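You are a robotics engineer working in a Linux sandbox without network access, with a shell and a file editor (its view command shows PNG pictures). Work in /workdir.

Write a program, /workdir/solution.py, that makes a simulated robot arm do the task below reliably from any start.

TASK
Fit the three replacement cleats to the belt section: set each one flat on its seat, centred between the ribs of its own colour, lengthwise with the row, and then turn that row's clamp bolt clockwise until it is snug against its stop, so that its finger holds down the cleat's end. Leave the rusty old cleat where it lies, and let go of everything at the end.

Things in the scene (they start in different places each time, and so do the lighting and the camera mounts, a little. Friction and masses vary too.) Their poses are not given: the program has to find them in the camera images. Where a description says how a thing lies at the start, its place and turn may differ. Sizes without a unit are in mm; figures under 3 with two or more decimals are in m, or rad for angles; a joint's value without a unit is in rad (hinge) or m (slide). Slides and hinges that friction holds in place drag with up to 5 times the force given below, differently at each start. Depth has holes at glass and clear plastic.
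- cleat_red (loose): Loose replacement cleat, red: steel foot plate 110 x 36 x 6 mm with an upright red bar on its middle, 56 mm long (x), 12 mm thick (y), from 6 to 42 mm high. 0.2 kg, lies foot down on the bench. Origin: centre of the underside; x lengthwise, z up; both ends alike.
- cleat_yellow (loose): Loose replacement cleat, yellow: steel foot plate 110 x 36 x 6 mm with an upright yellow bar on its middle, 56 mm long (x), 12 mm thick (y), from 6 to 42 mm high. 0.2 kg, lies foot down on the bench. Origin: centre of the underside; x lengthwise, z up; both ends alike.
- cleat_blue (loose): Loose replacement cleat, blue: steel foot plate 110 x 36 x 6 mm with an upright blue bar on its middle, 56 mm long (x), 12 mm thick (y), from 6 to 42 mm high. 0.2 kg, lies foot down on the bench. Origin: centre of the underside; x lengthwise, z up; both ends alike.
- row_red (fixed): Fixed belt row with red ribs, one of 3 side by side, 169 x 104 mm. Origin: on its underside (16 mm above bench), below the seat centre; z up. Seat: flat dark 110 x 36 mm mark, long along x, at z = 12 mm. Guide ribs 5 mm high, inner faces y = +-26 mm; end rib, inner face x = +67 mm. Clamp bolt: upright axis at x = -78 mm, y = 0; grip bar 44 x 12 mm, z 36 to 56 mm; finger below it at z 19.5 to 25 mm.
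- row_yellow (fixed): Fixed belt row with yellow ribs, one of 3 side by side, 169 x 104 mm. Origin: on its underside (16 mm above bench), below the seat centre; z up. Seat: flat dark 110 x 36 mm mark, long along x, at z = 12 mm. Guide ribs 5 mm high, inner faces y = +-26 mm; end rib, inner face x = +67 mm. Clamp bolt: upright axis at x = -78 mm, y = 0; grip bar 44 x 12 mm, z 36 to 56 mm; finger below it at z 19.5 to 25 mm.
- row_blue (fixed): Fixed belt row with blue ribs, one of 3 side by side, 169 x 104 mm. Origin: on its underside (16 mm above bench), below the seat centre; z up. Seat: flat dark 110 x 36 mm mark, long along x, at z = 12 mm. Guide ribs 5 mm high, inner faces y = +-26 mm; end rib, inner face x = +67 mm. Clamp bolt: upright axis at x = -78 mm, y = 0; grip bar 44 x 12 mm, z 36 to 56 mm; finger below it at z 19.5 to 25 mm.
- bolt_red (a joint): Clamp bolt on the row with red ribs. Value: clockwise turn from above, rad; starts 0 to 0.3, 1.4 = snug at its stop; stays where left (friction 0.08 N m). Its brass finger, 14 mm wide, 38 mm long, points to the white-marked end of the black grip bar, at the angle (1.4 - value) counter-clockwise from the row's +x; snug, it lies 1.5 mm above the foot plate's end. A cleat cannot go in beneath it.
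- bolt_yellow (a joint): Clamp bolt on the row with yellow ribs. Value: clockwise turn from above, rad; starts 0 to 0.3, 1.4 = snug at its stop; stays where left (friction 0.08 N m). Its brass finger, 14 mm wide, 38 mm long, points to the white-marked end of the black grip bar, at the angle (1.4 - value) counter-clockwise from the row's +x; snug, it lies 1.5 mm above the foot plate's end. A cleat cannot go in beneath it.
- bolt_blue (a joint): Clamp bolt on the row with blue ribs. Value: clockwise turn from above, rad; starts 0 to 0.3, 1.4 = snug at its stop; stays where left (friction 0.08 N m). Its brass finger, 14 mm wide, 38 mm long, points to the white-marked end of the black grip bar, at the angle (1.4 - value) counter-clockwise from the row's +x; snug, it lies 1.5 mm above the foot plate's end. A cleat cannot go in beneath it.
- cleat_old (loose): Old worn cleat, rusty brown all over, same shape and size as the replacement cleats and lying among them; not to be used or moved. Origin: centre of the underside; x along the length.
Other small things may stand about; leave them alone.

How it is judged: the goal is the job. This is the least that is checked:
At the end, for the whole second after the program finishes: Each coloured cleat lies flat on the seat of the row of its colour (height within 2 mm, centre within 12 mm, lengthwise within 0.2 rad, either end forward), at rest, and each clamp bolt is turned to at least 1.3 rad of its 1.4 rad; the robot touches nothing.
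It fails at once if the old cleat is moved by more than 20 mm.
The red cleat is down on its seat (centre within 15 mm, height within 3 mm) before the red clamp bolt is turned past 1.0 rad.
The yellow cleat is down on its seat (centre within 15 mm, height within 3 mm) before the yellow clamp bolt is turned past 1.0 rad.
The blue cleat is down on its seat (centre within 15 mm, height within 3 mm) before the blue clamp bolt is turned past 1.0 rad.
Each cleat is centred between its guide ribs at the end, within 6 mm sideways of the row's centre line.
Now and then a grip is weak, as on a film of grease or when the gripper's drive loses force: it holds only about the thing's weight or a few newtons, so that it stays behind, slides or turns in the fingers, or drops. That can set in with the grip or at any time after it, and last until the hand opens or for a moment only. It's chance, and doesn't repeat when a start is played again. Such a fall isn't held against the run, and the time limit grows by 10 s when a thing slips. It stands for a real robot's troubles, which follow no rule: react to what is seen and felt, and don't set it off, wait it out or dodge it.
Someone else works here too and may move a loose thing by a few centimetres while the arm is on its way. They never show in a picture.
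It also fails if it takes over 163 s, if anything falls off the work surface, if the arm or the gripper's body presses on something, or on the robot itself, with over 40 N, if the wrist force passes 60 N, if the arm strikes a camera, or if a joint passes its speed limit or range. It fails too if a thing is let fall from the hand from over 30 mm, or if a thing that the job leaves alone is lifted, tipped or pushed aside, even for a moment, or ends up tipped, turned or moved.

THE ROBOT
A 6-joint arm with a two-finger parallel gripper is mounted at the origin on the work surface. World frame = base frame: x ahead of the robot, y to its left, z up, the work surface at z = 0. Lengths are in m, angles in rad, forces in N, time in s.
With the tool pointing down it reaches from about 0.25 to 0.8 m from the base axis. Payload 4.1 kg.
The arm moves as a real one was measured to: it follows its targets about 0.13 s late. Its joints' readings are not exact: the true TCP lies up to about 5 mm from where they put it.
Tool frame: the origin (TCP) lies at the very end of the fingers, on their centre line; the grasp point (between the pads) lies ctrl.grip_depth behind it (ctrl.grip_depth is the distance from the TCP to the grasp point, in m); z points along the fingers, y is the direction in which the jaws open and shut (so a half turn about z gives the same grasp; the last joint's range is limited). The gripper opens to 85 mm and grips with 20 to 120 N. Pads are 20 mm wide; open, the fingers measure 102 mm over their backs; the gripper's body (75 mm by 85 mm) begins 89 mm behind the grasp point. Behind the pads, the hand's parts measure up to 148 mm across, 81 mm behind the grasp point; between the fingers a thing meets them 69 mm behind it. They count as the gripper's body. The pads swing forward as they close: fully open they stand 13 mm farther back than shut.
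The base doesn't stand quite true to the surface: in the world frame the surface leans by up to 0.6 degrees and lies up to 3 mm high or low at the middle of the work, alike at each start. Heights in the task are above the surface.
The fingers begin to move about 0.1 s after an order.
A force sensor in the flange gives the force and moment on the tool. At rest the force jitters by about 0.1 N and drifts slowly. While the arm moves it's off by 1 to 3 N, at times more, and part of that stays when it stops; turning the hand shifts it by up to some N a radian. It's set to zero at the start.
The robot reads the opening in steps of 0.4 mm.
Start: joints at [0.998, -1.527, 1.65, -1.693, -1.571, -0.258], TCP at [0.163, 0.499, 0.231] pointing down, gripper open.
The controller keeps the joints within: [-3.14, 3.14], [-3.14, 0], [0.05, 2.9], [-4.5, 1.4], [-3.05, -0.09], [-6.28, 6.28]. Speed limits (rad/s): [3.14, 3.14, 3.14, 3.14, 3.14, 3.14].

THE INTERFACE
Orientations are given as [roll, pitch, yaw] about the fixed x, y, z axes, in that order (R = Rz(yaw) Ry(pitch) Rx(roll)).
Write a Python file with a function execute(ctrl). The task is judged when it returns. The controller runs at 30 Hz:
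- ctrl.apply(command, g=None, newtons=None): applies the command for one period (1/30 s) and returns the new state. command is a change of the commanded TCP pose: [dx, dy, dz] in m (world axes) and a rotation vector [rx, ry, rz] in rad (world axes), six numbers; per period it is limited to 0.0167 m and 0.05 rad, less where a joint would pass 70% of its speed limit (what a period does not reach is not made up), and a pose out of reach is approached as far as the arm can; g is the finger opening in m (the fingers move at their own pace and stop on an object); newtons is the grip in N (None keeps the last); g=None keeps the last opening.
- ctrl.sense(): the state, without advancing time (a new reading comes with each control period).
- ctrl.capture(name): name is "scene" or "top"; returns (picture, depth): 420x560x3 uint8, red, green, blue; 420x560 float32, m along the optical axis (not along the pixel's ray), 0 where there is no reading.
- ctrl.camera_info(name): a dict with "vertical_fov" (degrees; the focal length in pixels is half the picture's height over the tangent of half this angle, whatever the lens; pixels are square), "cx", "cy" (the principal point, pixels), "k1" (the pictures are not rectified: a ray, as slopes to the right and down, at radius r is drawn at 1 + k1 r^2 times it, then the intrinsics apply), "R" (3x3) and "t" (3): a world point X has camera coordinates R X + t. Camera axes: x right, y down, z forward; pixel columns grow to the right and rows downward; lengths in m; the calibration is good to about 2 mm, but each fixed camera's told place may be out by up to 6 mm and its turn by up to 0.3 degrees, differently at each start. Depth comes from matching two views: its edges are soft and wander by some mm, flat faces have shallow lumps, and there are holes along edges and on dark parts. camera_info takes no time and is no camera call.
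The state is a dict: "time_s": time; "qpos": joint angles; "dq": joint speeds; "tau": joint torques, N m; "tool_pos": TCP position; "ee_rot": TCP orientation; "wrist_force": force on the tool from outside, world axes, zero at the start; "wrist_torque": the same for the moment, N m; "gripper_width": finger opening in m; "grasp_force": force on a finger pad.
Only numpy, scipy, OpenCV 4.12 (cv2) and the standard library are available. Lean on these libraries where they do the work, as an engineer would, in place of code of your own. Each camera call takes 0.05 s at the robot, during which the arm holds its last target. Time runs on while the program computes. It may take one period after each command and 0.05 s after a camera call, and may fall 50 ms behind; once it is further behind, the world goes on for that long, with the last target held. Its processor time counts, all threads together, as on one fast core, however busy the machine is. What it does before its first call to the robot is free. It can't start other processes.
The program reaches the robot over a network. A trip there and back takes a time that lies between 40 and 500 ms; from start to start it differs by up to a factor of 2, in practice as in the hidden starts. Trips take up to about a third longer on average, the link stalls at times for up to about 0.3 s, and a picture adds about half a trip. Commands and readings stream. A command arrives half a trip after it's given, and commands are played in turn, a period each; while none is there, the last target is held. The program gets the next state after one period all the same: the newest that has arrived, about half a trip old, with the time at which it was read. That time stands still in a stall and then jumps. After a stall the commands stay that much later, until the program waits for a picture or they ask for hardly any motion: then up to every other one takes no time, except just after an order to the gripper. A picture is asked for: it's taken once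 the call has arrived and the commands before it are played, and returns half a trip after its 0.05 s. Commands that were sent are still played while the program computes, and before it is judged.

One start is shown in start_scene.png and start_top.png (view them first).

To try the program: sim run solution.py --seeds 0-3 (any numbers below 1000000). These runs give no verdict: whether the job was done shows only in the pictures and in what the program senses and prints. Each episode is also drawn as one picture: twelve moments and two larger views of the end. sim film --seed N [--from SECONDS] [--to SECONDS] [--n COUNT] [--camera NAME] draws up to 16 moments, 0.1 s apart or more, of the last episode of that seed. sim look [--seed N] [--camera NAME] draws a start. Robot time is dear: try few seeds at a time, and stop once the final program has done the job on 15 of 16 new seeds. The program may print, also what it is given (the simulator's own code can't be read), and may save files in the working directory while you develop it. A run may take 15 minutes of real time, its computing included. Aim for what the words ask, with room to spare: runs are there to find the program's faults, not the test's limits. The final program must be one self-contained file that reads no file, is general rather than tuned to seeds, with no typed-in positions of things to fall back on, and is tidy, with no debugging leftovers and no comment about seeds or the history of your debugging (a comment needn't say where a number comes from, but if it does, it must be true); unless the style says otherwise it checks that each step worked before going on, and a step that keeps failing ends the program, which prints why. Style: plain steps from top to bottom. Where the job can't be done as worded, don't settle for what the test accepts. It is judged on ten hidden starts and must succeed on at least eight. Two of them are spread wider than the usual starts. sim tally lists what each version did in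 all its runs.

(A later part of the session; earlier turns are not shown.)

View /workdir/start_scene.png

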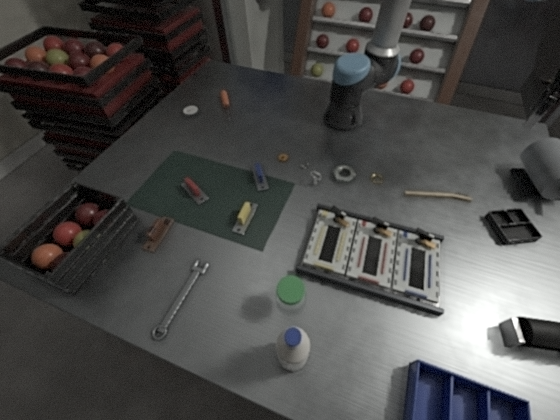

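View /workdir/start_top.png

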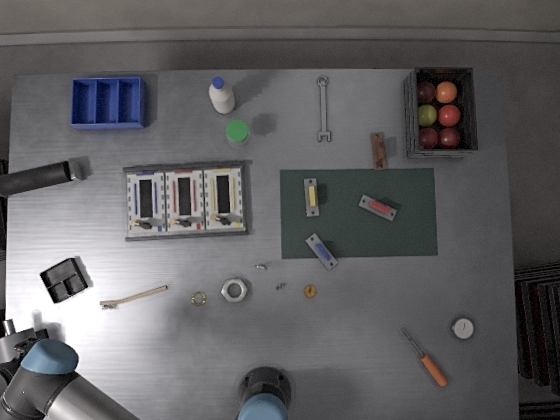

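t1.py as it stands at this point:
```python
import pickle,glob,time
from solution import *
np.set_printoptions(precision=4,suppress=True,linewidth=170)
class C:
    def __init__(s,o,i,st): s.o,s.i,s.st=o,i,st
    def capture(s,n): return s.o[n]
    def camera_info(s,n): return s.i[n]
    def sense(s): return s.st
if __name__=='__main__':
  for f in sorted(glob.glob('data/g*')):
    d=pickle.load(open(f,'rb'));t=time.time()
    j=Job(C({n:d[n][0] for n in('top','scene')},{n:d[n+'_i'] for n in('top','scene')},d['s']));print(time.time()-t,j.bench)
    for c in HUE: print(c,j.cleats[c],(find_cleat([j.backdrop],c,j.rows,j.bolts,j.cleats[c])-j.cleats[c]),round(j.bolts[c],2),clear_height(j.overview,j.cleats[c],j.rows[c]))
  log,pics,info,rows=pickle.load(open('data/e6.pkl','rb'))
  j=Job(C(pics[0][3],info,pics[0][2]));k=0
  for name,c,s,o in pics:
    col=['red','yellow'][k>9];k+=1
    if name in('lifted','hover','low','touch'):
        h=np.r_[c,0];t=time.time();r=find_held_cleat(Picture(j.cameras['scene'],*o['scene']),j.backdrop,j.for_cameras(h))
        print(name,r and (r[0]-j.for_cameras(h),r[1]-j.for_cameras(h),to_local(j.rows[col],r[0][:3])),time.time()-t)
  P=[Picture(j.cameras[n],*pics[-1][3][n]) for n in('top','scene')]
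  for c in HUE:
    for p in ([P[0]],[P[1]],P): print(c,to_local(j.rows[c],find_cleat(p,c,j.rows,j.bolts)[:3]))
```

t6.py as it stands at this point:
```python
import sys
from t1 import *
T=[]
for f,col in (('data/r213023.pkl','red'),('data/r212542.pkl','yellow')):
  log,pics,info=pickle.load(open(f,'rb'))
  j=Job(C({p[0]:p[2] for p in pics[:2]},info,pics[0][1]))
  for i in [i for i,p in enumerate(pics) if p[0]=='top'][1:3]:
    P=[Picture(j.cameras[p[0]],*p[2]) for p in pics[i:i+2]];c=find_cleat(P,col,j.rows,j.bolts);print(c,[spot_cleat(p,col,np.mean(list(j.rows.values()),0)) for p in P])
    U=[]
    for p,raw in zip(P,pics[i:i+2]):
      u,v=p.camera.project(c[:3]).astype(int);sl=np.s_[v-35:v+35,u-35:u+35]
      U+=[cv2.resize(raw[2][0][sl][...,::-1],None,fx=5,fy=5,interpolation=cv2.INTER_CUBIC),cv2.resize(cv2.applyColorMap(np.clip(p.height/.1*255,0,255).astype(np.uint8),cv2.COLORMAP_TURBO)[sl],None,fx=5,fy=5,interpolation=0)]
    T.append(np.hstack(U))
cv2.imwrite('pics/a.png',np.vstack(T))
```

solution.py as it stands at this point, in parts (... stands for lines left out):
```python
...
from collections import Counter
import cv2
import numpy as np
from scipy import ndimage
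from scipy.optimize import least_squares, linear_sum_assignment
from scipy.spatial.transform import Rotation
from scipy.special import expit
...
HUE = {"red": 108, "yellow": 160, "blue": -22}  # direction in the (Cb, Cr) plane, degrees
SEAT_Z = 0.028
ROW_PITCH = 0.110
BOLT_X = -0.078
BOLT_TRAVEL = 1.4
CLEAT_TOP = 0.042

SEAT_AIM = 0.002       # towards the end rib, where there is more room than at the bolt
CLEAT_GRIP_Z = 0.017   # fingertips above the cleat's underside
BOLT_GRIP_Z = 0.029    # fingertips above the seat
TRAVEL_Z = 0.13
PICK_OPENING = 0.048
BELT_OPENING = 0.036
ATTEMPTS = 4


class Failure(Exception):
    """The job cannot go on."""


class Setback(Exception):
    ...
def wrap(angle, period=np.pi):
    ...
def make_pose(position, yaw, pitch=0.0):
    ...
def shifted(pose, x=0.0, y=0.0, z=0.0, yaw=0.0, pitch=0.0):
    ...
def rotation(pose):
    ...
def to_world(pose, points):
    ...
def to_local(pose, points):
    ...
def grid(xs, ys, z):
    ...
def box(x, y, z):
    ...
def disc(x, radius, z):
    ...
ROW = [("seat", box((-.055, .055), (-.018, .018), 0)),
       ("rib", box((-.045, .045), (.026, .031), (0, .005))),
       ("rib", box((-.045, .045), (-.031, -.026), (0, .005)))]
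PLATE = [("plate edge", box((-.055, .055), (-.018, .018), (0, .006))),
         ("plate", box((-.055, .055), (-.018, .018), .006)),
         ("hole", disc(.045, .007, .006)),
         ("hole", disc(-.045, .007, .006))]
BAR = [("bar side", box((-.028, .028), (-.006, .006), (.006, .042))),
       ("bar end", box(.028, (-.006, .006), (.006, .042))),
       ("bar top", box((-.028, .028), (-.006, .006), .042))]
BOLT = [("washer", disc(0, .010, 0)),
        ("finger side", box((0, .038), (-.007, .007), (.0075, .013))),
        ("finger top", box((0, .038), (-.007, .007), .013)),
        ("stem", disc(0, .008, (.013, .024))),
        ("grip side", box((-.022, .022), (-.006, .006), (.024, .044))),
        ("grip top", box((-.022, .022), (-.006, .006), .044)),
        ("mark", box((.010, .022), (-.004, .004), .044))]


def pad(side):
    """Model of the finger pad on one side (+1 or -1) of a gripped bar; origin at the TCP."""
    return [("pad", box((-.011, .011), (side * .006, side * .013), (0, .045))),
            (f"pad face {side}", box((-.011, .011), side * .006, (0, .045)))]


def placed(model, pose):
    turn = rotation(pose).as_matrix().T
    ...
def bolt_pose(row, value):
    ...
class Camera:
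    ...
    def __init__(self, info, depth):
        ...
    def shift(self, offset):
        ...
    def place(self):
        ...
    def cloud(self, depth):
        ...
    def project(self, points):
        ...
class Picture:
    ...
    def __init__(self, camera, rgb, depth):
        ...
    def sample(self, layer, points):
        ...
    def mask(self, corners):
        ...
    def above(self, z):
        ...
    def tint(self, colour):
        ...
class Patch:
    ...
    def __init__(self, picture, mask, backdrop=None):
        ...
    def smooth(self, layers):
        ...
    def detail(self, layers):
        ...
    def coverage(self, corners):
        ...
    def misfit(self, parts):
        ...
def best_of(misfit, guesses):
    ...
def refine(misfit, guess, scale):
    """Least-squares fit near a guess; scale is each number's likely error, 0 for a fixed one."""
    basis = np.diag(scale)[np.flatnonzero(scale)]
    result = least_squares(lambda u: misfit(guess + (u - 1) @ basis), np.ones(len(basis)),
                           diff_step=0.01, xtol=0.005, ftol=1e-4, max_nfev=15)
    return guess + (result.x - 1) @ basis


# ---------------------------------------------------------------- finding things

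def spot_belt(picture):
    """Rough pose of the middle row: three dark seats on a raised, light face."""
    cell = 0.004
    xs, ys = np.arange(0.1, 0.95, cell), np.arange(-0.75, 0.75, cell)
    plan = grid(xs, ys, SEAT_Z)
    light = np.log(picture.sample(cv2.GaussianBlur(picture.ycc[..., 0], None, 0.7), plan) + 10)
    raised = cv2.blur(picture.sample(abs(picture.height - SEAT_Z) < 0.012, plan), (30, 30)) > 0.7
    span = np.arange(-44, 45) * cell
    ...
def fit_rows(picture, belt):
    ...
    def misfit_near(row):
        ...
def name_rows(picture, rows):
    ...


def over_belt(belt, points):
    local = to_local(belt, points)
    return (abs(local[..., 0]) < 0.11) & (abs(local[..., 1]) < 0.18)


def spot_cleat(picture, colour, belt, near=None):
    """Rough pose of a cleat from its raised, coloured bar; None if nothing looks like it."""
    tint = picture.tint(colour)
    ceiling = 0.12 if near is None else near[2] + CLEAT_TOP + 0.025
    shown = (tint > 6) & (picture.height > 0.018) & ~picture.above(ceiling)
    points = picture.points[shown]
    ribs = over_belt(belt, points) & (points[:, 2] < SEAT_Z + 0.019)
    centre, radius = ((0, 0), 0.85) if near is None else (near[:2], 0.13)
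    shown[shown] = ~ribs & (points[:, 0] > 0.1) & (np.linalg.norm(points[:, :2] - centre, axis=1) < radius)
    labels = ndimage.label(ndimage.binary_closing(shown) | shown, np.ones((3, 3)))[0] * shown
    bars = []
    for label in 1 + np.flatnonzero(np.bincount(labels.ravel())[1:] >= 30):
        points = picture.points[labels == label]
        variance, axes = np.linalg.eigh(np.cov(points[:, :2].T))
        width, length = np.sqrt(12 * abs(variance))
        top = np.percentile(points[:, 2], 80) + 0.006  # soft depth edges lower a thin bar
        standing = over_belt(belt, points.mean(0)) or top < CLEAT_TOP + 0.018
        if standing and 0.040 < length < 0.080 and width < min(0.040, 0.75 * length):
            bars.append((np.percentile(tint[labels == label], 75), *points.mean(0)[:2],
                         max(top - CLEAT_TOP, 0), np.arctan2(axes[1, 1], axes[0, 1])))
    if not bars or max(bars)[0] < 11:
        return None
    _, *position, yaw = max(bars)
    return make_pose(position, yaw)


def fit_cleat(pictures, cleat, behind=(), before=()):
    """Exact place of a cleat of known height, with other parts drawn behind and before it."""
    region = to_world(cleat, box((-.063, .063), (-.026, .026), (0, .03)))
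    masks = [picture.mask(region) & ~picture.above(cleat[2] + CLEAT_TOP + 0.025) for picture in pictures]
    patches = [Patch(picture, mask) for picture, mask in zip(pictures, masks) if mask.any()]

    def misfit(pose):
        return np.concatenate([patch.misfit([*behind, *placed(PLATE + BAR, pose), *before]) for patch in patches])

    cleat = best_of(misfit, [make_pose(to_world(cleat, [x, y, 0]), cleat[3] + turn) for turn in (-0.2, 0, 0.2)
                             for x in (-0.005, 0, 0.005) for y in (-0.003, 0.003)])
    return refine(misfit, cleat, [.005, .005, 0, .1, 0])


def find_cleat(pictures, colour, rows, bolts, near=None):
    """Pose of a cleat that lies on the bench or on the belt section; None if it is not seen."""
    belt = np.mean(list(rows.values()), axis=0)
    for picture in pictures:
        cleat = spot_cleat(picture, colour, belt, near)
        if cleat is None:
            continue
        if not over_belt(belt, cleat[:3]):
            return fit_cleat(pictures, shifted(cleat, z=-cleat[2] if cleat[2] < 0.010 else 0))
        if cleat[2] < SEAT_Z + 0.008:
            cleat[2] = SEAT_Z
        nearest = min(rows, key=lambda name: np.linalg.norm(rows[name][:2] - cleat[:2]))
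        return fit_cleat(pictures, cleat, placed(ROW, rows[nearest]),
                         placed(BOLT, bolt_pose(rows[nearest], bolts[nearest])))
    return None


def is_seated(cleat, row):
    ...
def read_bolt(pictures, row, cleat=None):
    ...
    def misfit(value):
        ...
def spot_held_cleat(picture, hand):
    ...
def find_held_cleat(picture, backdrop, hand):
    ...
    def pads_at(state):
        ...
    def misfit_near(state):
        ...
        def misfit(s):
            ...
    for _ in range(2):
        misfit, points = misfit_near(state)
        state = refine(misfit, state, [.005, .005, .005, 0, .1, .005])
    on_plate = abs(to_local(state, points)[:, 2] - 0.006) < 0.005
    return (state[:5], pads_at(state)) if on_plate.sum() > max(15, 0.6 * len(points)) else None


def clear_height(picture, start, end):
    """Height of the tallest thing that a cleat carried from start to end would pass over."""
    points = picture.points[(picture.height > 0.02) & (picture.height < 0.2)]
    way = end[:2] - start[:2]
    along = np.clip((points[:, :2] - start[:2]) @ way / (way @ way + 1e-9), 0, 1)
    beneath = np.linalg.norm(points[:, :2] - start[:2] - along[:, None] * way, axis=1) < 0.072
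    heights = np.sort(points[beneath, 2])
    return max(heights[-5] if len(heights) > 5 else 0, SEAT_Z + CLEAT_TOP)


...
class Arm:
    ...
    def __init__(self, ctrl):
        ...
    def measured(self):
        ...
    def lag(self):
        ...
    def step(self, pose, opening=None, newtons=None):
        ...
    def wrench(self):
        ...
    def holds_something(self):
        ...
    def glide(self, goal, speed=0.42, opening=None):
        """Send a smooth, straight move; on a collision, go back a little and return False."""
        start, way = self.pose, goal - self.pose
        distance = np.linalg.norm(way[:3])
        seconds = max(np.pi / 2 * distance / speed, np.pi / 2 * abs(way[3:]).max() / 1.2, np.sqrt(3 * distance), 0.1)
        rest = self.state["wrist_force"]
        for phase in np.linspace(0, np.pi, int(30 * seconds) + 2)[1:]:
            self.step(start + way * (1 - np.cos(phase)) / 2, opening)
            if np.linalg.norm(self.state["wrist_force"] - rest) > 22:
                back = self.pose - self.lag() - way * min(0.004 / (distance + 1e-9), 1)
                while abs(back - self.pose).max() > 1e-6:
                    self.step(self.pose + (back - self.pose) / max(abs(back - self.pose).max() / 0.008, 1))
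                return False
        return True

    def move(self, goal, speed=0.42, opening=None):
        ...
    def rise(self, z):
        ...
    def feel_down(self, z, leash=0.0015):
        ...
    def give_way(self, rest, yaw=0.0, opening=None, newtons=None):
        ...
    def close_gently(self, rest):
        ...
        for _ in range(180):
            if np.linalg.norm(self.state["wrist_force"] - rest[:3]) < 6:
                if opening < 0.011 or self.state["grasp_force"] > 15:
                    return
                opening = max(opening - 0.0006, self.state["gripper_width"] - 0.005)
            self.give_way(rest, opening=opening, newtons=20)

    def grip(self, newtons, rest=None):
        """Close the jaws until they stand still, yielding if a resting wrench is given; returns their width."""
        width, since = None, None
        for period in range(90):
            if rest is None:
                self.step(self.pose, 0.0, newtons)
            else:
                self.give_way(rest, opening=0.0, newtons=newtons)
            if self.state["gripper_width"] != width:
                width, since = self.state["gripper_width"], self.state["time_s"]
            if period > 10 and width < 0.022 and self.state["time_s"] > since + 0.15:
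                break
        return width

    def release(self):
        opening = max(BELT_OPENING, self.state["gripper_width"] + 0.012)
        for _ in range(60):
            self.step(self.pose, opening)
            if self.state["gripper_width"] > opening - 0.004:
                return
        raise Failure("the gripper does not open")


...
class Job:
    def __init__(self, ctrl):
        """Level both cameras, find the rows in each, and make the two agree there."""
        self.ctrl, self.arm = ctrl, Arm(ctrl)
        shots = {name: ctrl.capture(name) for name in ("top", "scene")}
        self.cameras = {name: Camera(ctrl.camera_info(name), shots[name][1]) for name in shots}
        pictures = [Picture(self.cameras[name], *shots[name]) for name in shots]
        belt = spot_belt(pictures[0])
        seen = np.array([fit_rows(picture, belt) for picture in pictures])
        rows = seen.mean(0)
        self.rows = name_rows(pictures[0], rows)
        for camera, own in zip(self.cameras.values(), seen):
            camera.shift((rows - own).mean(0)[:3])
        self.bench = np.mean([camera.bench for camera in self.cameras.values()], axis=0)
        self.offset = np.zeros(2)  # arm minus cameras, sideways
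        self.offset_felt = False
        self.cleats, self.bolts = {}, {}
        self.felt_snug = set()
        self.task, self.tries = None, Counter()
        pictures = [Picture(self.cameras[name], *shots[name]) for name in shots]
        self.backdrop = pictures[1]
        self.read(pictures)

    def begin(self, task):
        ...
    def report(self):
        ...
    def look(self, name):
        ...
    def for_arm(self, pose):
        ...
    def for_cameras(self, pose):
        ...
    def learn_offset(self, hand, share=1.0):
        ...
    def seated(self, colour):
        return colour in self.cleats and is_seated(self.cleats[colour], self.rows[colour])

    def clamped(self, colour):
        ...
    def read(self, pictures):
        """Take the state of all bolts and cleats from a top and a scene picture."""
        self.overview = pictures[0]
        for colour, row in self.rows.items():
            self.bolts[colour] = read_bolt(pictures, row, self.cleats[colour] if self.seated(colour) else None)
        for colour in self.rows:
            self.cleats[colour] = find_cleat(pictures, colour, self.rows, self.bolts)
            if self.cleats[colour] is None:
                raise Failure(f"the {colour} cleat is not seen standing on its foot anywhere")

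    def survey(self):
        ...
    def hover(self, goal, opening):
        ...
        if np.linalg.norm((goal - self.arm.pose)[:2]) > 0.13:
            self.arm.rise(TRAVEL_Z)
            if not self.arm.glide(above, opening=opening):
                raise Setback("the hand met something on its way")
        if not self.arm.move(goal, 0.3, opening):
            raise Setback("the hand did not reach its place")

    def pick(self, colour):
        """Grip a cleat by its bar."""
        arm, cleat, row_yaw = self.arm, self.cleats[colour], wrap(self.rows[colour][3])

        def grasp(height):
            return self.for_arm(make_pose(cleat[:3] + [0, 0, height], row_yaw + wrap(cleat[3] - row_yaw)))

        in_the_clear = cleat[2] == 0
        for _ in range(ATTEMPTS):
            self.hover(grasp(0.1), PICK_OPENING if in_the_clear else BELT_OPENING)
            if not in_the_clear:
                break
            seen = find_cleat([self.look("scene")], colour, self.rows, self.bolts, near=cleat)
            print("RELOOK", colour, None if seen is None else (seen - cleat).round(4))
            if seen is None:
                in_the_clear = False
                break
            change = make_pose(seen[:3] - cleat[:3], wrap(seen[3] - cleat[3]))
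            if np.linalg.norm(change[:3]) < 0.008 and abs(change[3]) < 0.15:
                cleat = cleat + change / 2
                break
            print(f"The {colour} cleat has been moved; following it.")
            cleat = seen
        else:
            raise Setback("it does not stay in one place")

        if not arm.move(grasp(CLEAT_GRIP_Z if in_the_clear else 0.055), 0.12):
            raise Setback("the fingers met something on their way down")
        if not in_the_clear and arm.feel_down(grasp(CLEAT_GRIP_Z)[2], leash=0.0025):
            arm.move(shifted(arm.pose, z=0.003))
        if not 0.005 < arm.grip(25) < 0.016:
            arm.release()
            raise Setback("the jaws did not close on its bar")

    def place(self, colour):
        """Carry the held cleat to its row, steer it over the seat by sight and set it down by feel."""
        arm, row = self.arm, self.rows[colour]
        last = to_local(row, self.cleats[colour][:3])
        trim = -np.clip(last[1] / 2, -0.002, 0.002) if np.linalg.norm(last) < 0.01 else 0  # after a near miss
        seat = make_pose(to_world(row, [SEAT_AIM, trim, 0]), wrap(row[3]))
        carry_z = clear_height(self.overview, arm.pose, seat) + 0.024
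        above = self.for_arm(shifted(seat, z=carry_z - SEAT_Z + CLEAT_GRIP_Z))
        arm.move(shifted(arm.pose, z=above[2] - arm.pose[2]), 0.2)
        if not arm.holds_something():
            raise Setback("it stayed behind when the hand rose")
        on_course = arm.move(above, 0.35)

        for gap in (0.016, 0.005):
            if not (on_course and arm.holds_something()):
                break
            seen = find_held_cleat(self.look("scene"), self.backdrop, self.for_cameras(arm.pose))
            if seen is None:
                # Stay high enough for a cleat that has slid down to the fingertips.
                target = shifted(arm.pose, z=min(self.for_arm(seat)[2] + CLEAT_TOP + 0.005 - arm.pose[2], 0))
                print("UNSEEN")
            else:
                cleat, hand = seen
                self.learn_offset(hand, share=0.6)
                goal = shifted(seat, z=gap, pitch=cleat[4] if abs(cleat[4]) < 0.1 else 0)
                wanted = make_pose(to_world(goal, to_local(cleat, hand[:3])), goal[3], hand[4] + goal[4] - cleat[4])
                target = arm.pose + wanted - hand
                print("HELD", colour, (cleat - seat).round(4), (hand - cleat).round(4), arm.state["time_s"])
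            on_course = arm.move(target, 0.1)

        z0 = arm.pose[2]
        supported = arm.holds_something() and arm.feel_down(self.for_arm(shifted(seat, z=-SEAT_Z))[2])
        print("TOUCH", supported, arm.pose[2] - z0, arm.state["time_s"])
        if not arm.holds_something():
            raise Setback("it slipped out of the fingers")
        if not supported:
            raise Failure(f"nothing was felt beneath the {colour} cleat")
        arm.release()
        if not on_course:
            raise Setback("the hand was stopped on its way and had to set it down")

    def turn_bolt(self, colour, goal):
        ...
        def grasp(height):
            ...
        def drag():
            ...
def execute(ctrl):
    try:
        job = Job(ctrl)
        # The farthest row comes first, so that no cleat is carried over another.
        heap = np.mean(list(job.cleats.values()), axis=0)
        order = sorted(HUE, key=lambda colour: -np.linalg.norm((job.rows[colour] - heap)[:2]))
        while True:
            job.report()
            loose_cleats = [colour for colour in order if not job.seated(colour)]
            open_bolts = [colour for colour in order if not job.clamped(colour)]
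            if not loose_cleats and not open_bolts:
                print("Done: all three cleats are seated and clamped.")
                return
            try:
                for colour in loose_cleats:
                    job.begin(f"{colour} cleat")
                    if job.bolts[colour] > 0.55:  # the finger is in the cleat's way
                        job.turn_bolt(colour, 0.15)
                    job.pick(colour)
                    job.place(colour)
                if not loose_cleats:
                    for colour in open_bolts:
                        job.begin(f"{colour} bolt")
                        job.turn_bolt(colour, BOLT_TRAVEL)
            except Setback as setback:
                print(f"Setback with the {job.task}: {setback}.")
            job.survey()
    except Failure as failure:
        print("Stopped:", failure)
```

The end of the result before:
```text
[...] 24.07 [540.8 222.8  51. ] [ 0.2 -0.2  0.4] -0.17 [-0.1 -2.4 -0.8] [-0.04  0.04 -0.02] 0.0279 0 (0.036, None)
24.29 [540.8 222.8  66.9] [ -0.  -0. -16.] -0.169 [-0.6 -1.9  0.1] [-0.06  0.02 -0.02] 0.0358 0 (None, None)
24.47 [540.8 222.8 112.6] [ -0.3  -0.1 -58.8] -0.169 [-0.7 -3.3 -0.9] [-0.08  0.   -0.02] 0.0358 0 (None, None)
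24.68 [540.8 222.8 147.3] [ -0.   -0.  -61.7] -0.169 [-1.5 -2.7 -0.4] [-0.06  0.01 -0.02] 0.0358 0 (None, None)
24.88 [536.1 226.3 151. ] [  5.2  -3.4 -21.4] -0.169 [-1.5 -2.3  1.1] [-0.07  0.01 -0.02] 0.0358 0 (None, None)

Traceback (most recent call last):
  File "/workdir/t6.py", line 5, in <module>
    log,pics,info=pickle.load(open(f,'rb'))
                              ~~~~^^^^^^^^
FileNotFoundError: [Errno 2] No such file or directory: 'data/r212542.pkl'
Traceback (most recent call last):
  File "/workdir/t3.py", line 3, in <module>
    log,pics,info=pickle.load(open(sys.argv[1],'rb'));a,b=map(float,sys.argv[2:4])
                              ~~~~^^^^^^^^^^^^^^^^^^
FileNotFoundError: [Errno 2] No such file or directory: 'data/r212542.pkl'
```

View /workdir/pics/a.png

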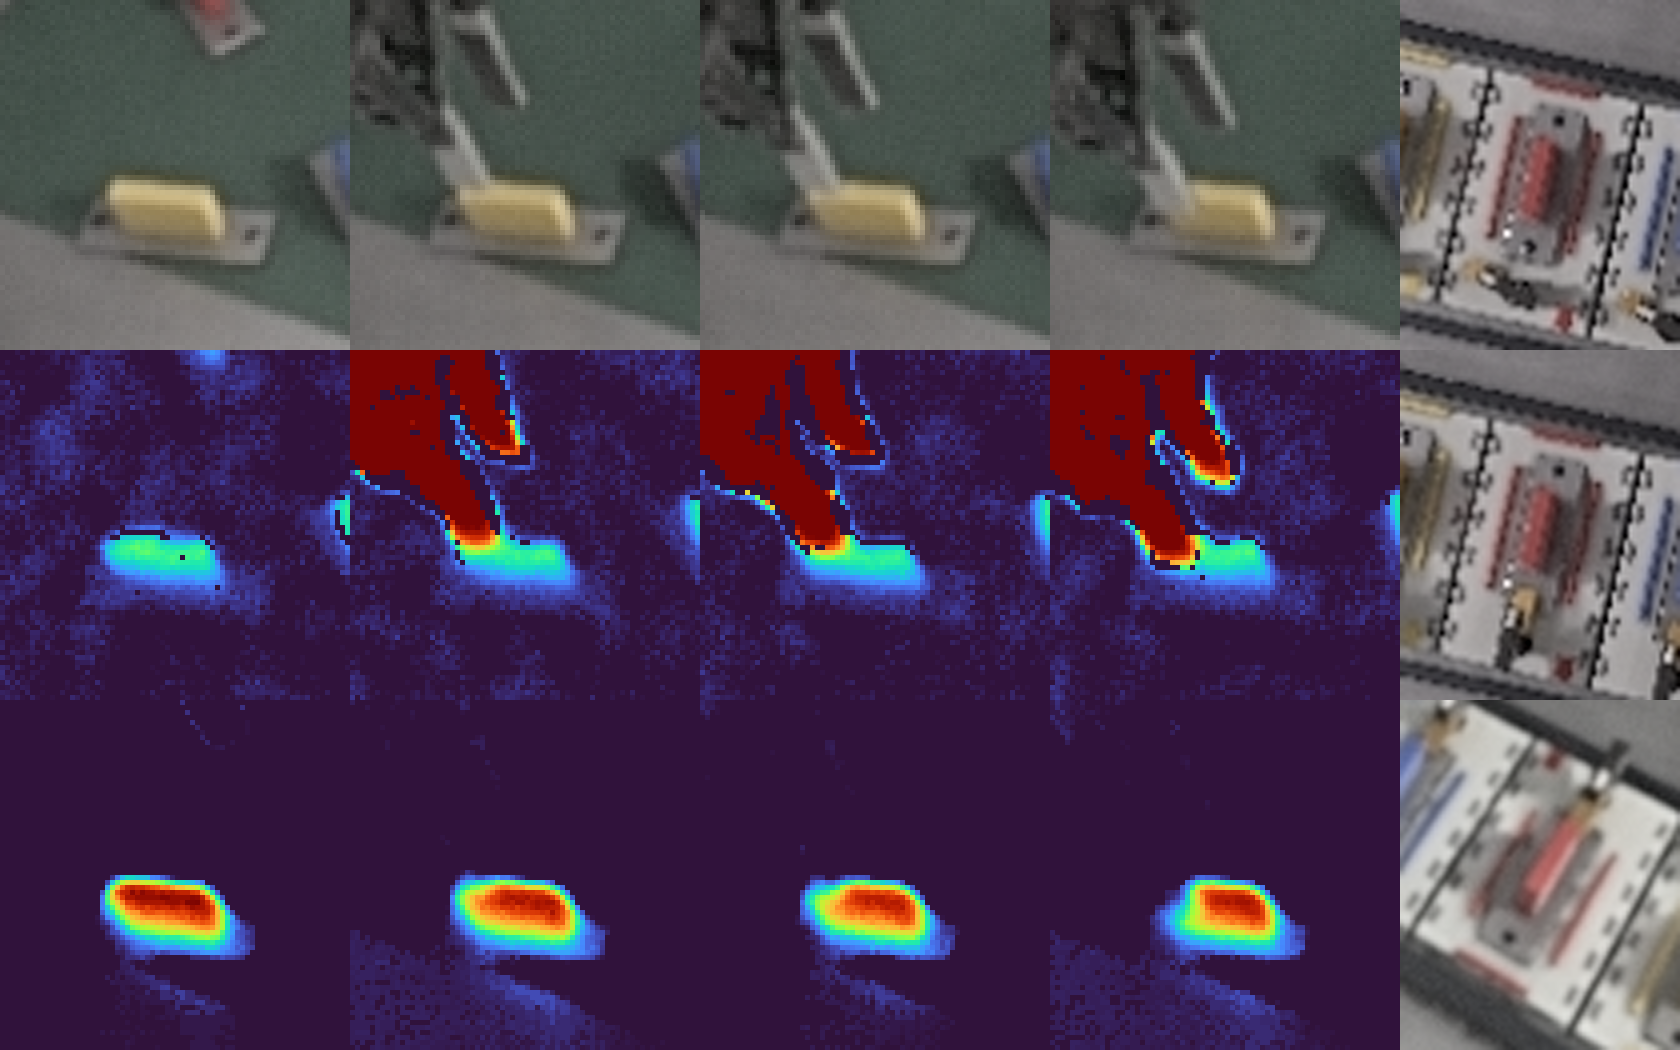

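```bash
cd /workdir; export OMP_NUM_THREADS=1; ls -la data | tail -5; sed -i "s/,('data\/r212542.pkl','yellow'))/,)/" t6.py; python3 t6.py; sim film --seed 8 --from 24 --to 35.3 --n 12
```

View /workdir/pics/a.png

View /workdir/pics/film_16_8.png

```text
-rw-r--r-- 1 agent agent 30809175 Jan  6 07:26 r204127.pkl
-rw-r--r-- 1 agent agent 35860411 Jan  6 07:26 r204193.pkl
-rw-r--r-- 1 agent agent 32718394 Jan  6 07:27 r204420.pkl
-rw-r--r-- 1 agent agent 37724282 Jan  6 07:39 r211620.pkl
-rw-r--r-- 1 agent agent 18960749 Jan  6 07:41 r213023.pkl
[0.5408 0.2228 0.028  2.9722 0.    ] [array([0.5445, 0.2225, 0.0207, 2.9295, 0.    ]), array([0.5571, 0.2225, 0.0199, 2.9647, 0.    ])]
[0.5443 0.2227 0.028  2.9808 0.    ] [array([0.5447, 0.2213, 0.021 , 2.94  , 0.    ]), array([0.5542, 0.2231, 0.0164, 2.8877, 0.    ])]
picture: /workdir/pics/part_0_8.png
```

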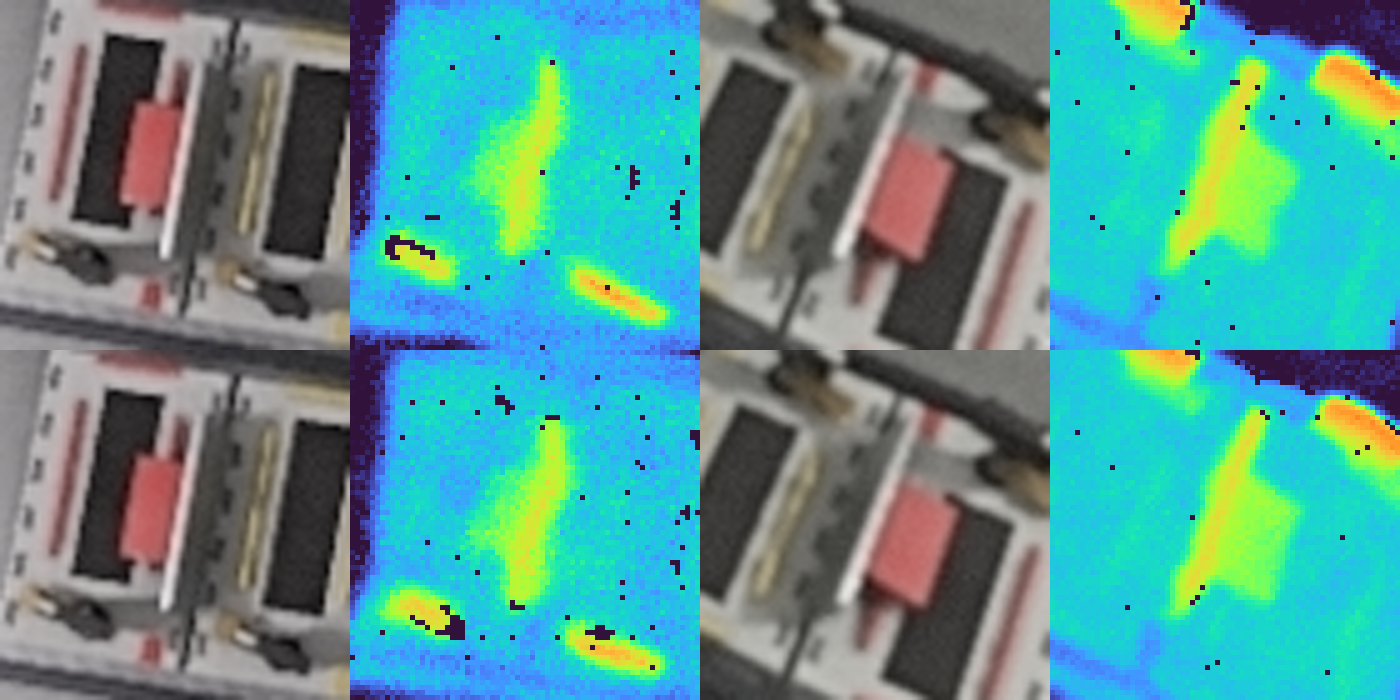

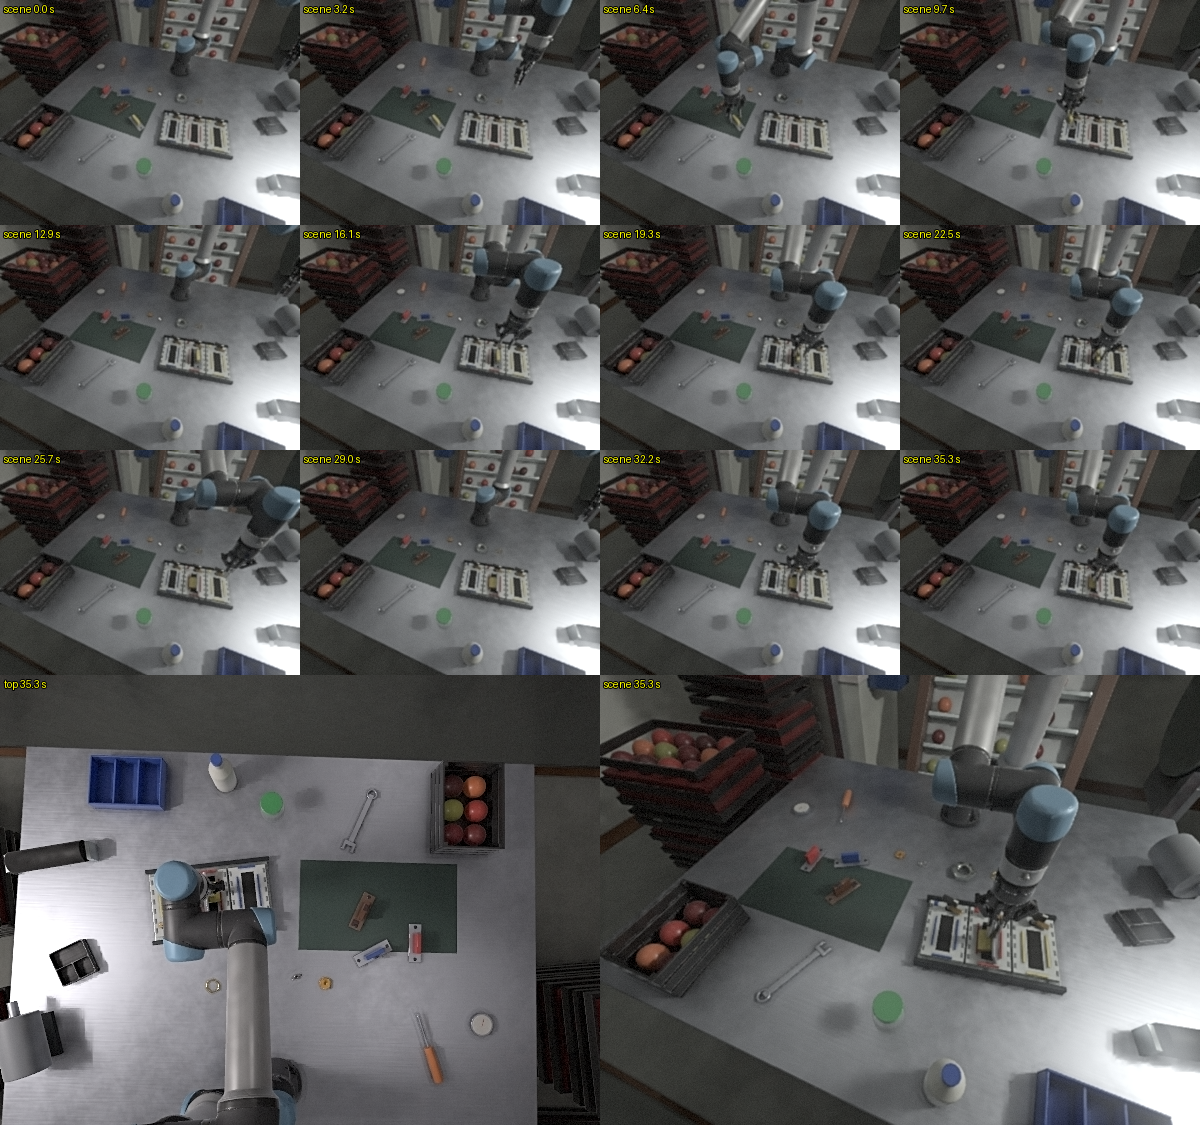

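```bash
cd /workdir; python3 - <<'E'
s=open('solution.py').read()
def rep(a,b):
    global s
    assert s.count(a)>=1,a
    s=s.replace(a,b)
def between(a,b,new):
    global s
    i=s.index(a);j=s.index(b,i);s=s[:i]+new+s[j:]
rep('ATTEMPTS = 4','ATTEMPTS = 5')
rep('''

def pad(side)''','''# A tipped cleat rests on an edge of its plate and an edge of its bar; the bar points along +y.
TIPPED = [(paint, Rotation.from_euler("x", -108, degrees=True).apply(corners) + [0, 0, .019]) for paint, corners in
          (BAR[0], ("bar face", box((-.028, .028), -.006, (.006, .042))),
           PLATE[0], ("plate rim", box((-.055, .055), -.018, (0, .006))))]


def pad(side)''')
between('def spot_cleat','def fit_cleat','''def blobs(picture, shown):
    """For each sizeable patch of a mask: its pixels, rough pose, length and width."""
    labels = ndimage.label(ndimage.binary_closing(shown) | shown, np.ones((3, 3)))[0] * shown
    for label in 1 + np.flatnonzero(np.bincount(labels.ravel())[1:] >= 30):
        points = picture.points[labels == label]
        variance, axes = np.linalg.eigh(np.cov(points[:, :2].T))
        width, length = np.sqrt(12 * abs(variance))
        yield labels == label, make_pose(points.mean(0), np.arctan2(axes[1, 1], axes[0, 1])), length, width


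def spot_cleat(picture, colour, belt, near=None):
    """Rough pose of a standing cleat from its raised, coloured bar; None if nothing looks like it."""
    tint = picture.tint(colour)
    ceiling = 0.12 if near is None else near[2] + CLEAT_TOP + 0.025
    shown = (tint > 6) & (picture.height > 0.018) & ~picture.above(ceiling)
    points = picture.points[shown]
    ribs = over_belt(belt, points) & (points[:, 2] < SEAT_Z + 0.019)
    centre, radius = ((0, 0), 0.85) if near is None else (near[:2], 0.13)
    shown[shown] = ~ribs & (points[:, 0] > 0.1) & (np.linalg.norm(points[:, :2] - centre, axis=1) < radius)
    best, strongest = None, 11
    for pixels, bar, length, width in blobs(picture, shown):
        top = np.percentile(picture.height[pixels], 80) + 0.006  # soft depth edges lower a thin bar
        standing = top > 0.030 and (over_belt(belt, bar[:3]) or top < CLEAT_TOP + 0.018)
        strength = np.percentile(tint[pixels], 75)
        if standing and 0.040 < length < 0.080 and width < min(0.040, 0.75 * length) and strength > strongest:
            best, strongest = make_pose([*bar[:2], max(top - CLEAT_TOP, 0)], bar[3]), strength
    return best


def find_tipped_cleat(picture, colour, belt):
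    """Pose of a cleat on its side: a low coloured face beside a longer grey ridge. None if there is none."""
    tint = picture.tint(colour)
    floor = SEAT_Z * over_belt(belt, picture.points)
    rise = picture.height - floor
    ridges = picture.points[(rise > 0.021) & (rise < 0.045) & (tint < 8)]
    for pixels, face, length, width in blobs(picture, (tint > 12) & (rise > 0.009) & (rise < 0.036)):
        x, y, _ = to_local(face, ridges).T
        ends = [ridges[(abs(x - end) < 0.010) & (abs(y) < 0.035)] for end in (-0.043, 0.043)]
        if not (0.040 < length < 0.080 and 0.015 < width < 0.050 and min(map(len, ends)) >= 6):
            continue
        line = ends[1].mean(0) - ends[0].mean(0)
        cleat = make_pose([*face[:2], np.median(floor[pixels])], np.arctan2(line[1], line[0]))
        if to_local(cleat, np.concatenate(ends))[:, 1].mean() > 0:
            cleat[3] += np.pi
        cleat[:3] = to_world(cleat, [0, -0.025, 0])
        patch = Patch(picture, picture.mask(to_world(cleat, box((-.063, .063), (-.006, .050), (0, .035)))))
        return settle(lambda pose: patch.misfit(placed(TIPPED, pose)), cleat)
    return None


''')
between('    cleat = best_of(misfit, [make_pose(to_world(cleat, [x, y, 0])','\n\ndef find_cleat','    return settle(misfit, cleat)\n')
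rep('''

# ---------------------------------------------------------------- finding things
''','''

def settle(misfit, pose):
    """The best place and yaw near a rough pose, at the same height."""
    guesses = [make_pose(to_world(pose, [x, y, 0]), pose[3] + turn)
               for turn in (-0.2, 0, 0.2) for x in (-0.005, 0, 0.005) for y in (-0.003, 0.003)]
    return refine(misfit, best_of(misfit, guesses), [.005, .005, 0, .1, 0])


# ---------------------------------------------------------------- finding things
''')
between('def clear_height','# ------','''def clear_height(picture, start, end, reach):
    """Height of the tallest thing within reach of the way from start to end; a cleat's at least."""
    points = picture.points[(picture.height > 0.02) & (picture.height < 0.2)]
    way = end[:2] - start[:2]
    along = np.clip((points[:, :2] - start[:2]) @ way / (way @ way + 1e-9), 0, 1)
    beneath = np.linalg.norm(points[:, :2] - start[:2] - along[:, None] * way, axis=1) < reach
    heights = np.sort(points[beneath, 2])
    return max(heights[-5] + 0.003 if len(heights) > 5 else 0, CLEAT_TOP)


''')
rep('abs(way[3:]).max() / 1.2','np.linalg.norm(way[3:]) / 1.2')
rep('''            self.cleats[colour] = find_cleat(pictures, colour, self.rows, self.bolts)
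            if self.cleats[colour] is None:
                raise Failure(f"the {colour} cleat is not seen standing on its foot anywhere")''','''            handled = self.tries[f"{colour} cleat"] > 0
            cleat = find_tipped_cleat(pictures[0], colour, self.belt) if handled else None
            self.tipped[colour] = cleat is not None
            if cleat is None:
                cleat = find_cleat(pictures, colour, self.rows, self.bolts)
            if cleat is None:
                raise Failure(f"the {colour} cleat is not seen anywhere")
            self.cleats[colour] = cleat''')
rep('self.cleats, self.bolts = {}, {}','self.cleats, self.tipped, self.bolts = {}, {}, {}')
rep('''        self.rows = name_rows(pictures[0], rows)
''','''        self.rows, self.belt = name_rows(pictures[0], rows), rows.mean(0)
''')
rep('return colour in self.cleats and is_seated','return colour in self.cleats and not self.tipped[colour] and is_seated')
rep('''    def pick(self''','''    def stand_up(self, colour):
        """Grip a tipped cleat by the ends of its bar and roll it until it drops onto its foot."""
        arm, cleat = self.arm, self.cleats[colour]
        yaw = wrap(cleat[3] + np.pi / 2)
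        towards_bar = np.sign(np.cos(yaw - cleat[3] - np.pi / 2))

        def hand(height, lean):
            return self.for_arm(make_pose(to_world(cleat, [0, 0.027, height]), yaw, towards_bar * lean))

        self.hover(hand(0.09, 0), 0.078)
        if not (arm.move(hand(0.06, 0.5)) and arm.move(hand(0.038, 0.5), 0.06)):
            raise Setback("the fingers met something on their way down")
        if arm.feel_down(hand(-0.008, 0.5)[2], leash=0.002):
            arm.move(shifted(arm.pose, z=0.006))  # the pads swing forward as they close
        rest = arm.wrench()
        arm.close_gently(rest)
        if not 0.045 < arm.grip(40, rest, below=0.07) < 0.062:
            arm.release()
            raise Setback("the jaws did not close on the ends of its bar")
        if arm.move(hand(0.048, 0.5), 0.1):
            arm.move(hand(0.046, -0.85))
        arm.feel_down(hand(0.015, 0)[2], leash=0.002)
        arm.release(by=0.024)

    def pick(self''')
rep('def grip(self, newtons, rest=None):','def grip(self, newtons, rest=None, below=0.022):')
rep('width < 0.022 and','width < below and')
rep('''    def release(self):
        opening = max(BELT_OPENING, self.state["gripper_width"] + 0.012)''','''    def release(self, by=0.012):
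        opening = np.clip(self.state["gripper_width"] + by, BELT_OPENING, 0.085)''')
between('        if not in_the_clear and arm.feel_down','            arm.release()','''        rest = None
        if not in_the_clear:
            if arm.feel_down(grasp(CLEAT_GRIP_Z)[2], leash=0.002):
                arm.move(shifted(arm.pose, z=0.005))
            rest = arm.wrench()
            arm.close_gently(rest)
        if not 0.005 < arm.grip(25, rest) < 0.016:
''')
between('    def place(self, colour)','        for gap in','''    def carry(self, seat):
        """Bring the held cleat above its seat, low and slowly so that a fall does little harm.
        It crosses the belt section in a lane clear of the bolts. False if the hand was stopped."""
        arm = self.arm
        start = self.for_cameras(arm.pose)
        end = make_pose(to_world(self.belt, [LANE_X, to_local(self.belt, seat[:3])[1], 0]), seat[3])
        stops = [end]
        if not over_belt(self.belt, start[:3]):
            side = np.sign(to_local(self.belt, start[:3])[1])
            stops.insert(0, make_pose(to_world(self.belt, [LANE_X, side * 0.2, 0]), seat[3]))
        heights = [clear_height(self.overview, a, b, 0.07) + 0.022 + CLEAT_GRIP_Z for a, b in zip([start] + stops, stops)]

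        if not arm.move(self.for_arm(shifted(start, z=heights[0] - start[2])), 0.2):
            return False
        if not arm.holds_something():
            raise Setback("it stayed behind when the hand rose")
        for stop, height in zip(stops, heights):
            goal = self.for_arm(make_pose([*stop[:2], height], seat[3]))
            if abs(goal[2] - arm.pose[2]) > 0.008 and not arm.glide(shifted(arm.pose, z=goal[2] - arm.pose[2]), 0.2):
                return False
            if not arm.glide(goal, 0.22):
                return False
        return arm.move(self.for_arm(shifted(seat, z=heights[-1] - SEAT_Z)) if heights[-1] > 0.1 else arm.pose)

    def place(self, colour):
        """Carry the held cleat to its row, steer it over the seat by sight and set it down by feel."""
        arm, row = self.arm, self.rows[colour]
        last = to_local(row, self.cleats[colour][:3])
        trim = -np.clip(last[1] / 2, -0.002, 0.002) if np.linalg.norm(last) < 0.01 else 0  # after a near miss
        seat = make_pose(to_world(row, [SEAT_AIM, trim, 0]), wrap(row[3]))
        on_course = self.carry(seat)

''')
rep('''        return arm.move(self.for_arm(shifted(seat, z=heights[-1] - SEAT_Z)) if heights[-1] > 0.1 else arm.pose)''','''        return arm.move(arm.pose)''')
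rep('TRAVEL_Z = 0.13\n','LANE_X = 0.02          # where along the rows a carried cleat crosses them\nTRAVEL_Z = 0.13\n')
rep('''                target = shifted(arm.pose, z=min(self.for_arm(seat)[2] + CLEAT_TOP + 0.005 - arm.pose[2], 0))
''','''                target = self.for_arm(shifted(seat, z=CLEAT_TOP + 0.005))
                target[2] = min(target[2], arm.pose[2])
''')
rep('''                    if job.bolts[colour] > 0.55:''','''                    if job.tipped[colour]:
                        print(f"The {colour} cleat lies on its side; standing it up.")
                        job.stand_up(colour)
                        break
                    if job.bolts[colour] > 0.55:''')
open('solution.py','w').write(s)
E
export OMP_NUM_THREADS=1; cat > t7.py <<'E'
from t1 import *
T=[]
for f in sorted(glob.glob('data/r*')):
    log,pics,info=pickle.load(open(f,'rb'))
    j=Job(C({p[0]:p[2] for p in pics[:2]},info,pics[0][1]))
    e=lambda y:make_pose(to_world(j.belt,[LANE_X,y,0]),0)
    print(f,[(round(clear_height(j.overview,j.cleats[c],e(-.2),.07),3),round(clear_height(j.overview,e(-.2),e(.11),.07),3)) for c in HUE])
    for n,s,o in pics:
      if n=='top':
        p=Picture(j.cameras[n],*o)
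        for c in HUE:
          r=find_tipped_cleat(p,c,j.belt)
          if r is not None:
            print('  tipped',c,s['time_s'],r);u,v=p.camera.project(r[:3]).astype(int)
            im=cv2.resize(o[0][v-30:v+30,u-30:u+30,::-1],None,fx=6,fy=6,interpolation=cv2.INTER_CUBIC)
            for _,k in placed(TIPPED[1::2],r): cv2.polylines(im,[cv2.convexHull(((p.camera.project(k)-[u-30,v-30]+.5)*6).astype(np.int32))],True,(0,255,0),1)
            T.append(im)
cv2.imwrite('pics/a.png',np.hstack(T))
E
python3 t7.py
```

View /workdir/pics/a.png

```text
data/r199576.pkl [(0.042, 0.042), (0.042, 0.042), (0.042, 0.042)]
  tipped red 75.6583 [ 0.8004 -0.5424  0.      3.893   0.    ]
data/r199775.pkl [(0.042, 0.042), (np.float64(0.044), 0.042), (np.float64(0.044), 0.042)]
  tipped red 58.5 [ 0.7941 -0.5527  0.      1.1929  0.    ]
  tipped red 87.825 [ 0.7854 -0.5192  0.     -3.0341  0.    ]
data/r204108.pkl [(0.042, 0.042), (np.float64(0.042), 0.042), (0.042, 0.042)]
data/r204127.pkl [(np.float64(0.042), 0.042), (0.042, 0.042), (0.042, 0.042)]
data/r204193.pkl [(np.float64(0.044), 0.042), (np.float64(0.044), 0.042), (np.float64(0.044), 0.042)]
  tipped red 49.2 [ 0.7862 -0.5582  0.      1.0214  0.    ]
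data/r204420.pkl [(np.float64(0.043), 0.042), (np.float64(0.043), 0.042), (np.float64(0.043), 0.042)]
  tipped red 0.2417 [ 0.7907 -0.5604  0.      0.7577  0.    ]
  tipped red 44.5917 [ 0.7884 -0.5236  0.     -2.885   0.    ]
data/r211620.pkl [(0.042, 0.042), (np.float64(0.043), 0.042), (0.042, 0.042)]
  tipped red 0.175 [ 0.7966 -0.5564  0.      1.2955  0.    ]
  tipped red 64.925 [ 0.8353 -0.5562  0.      1.7568  0.    ]
  tipped red 95.25 [ 0.8105 -0.5557  0.      1.5496  0.    ]
data/r213023.pkl [(0.042, 0.042), (0.042, 0.042), (0.042, 0.042)]
  tipped red 13.6 [0.5499 0.2056 0.028  6.1513 0.    ]
  tipped red 26.925 [ 0.8014 -0.5589  0.      5.0818  0.    ]
  tipped red 40.35 [ 0.8004 -0.5598  0.      5.0937  0.    ]
  tipped red 53.825 [0.5526 0.2052 0.028  6.152  0.    ]
```

```text
read_image /workdir/pics/a.png failed: ret.returncode=1, ret.stderr=b'convert: the picture is 4680x360 pixels; each side may be at most 4096\n'
```

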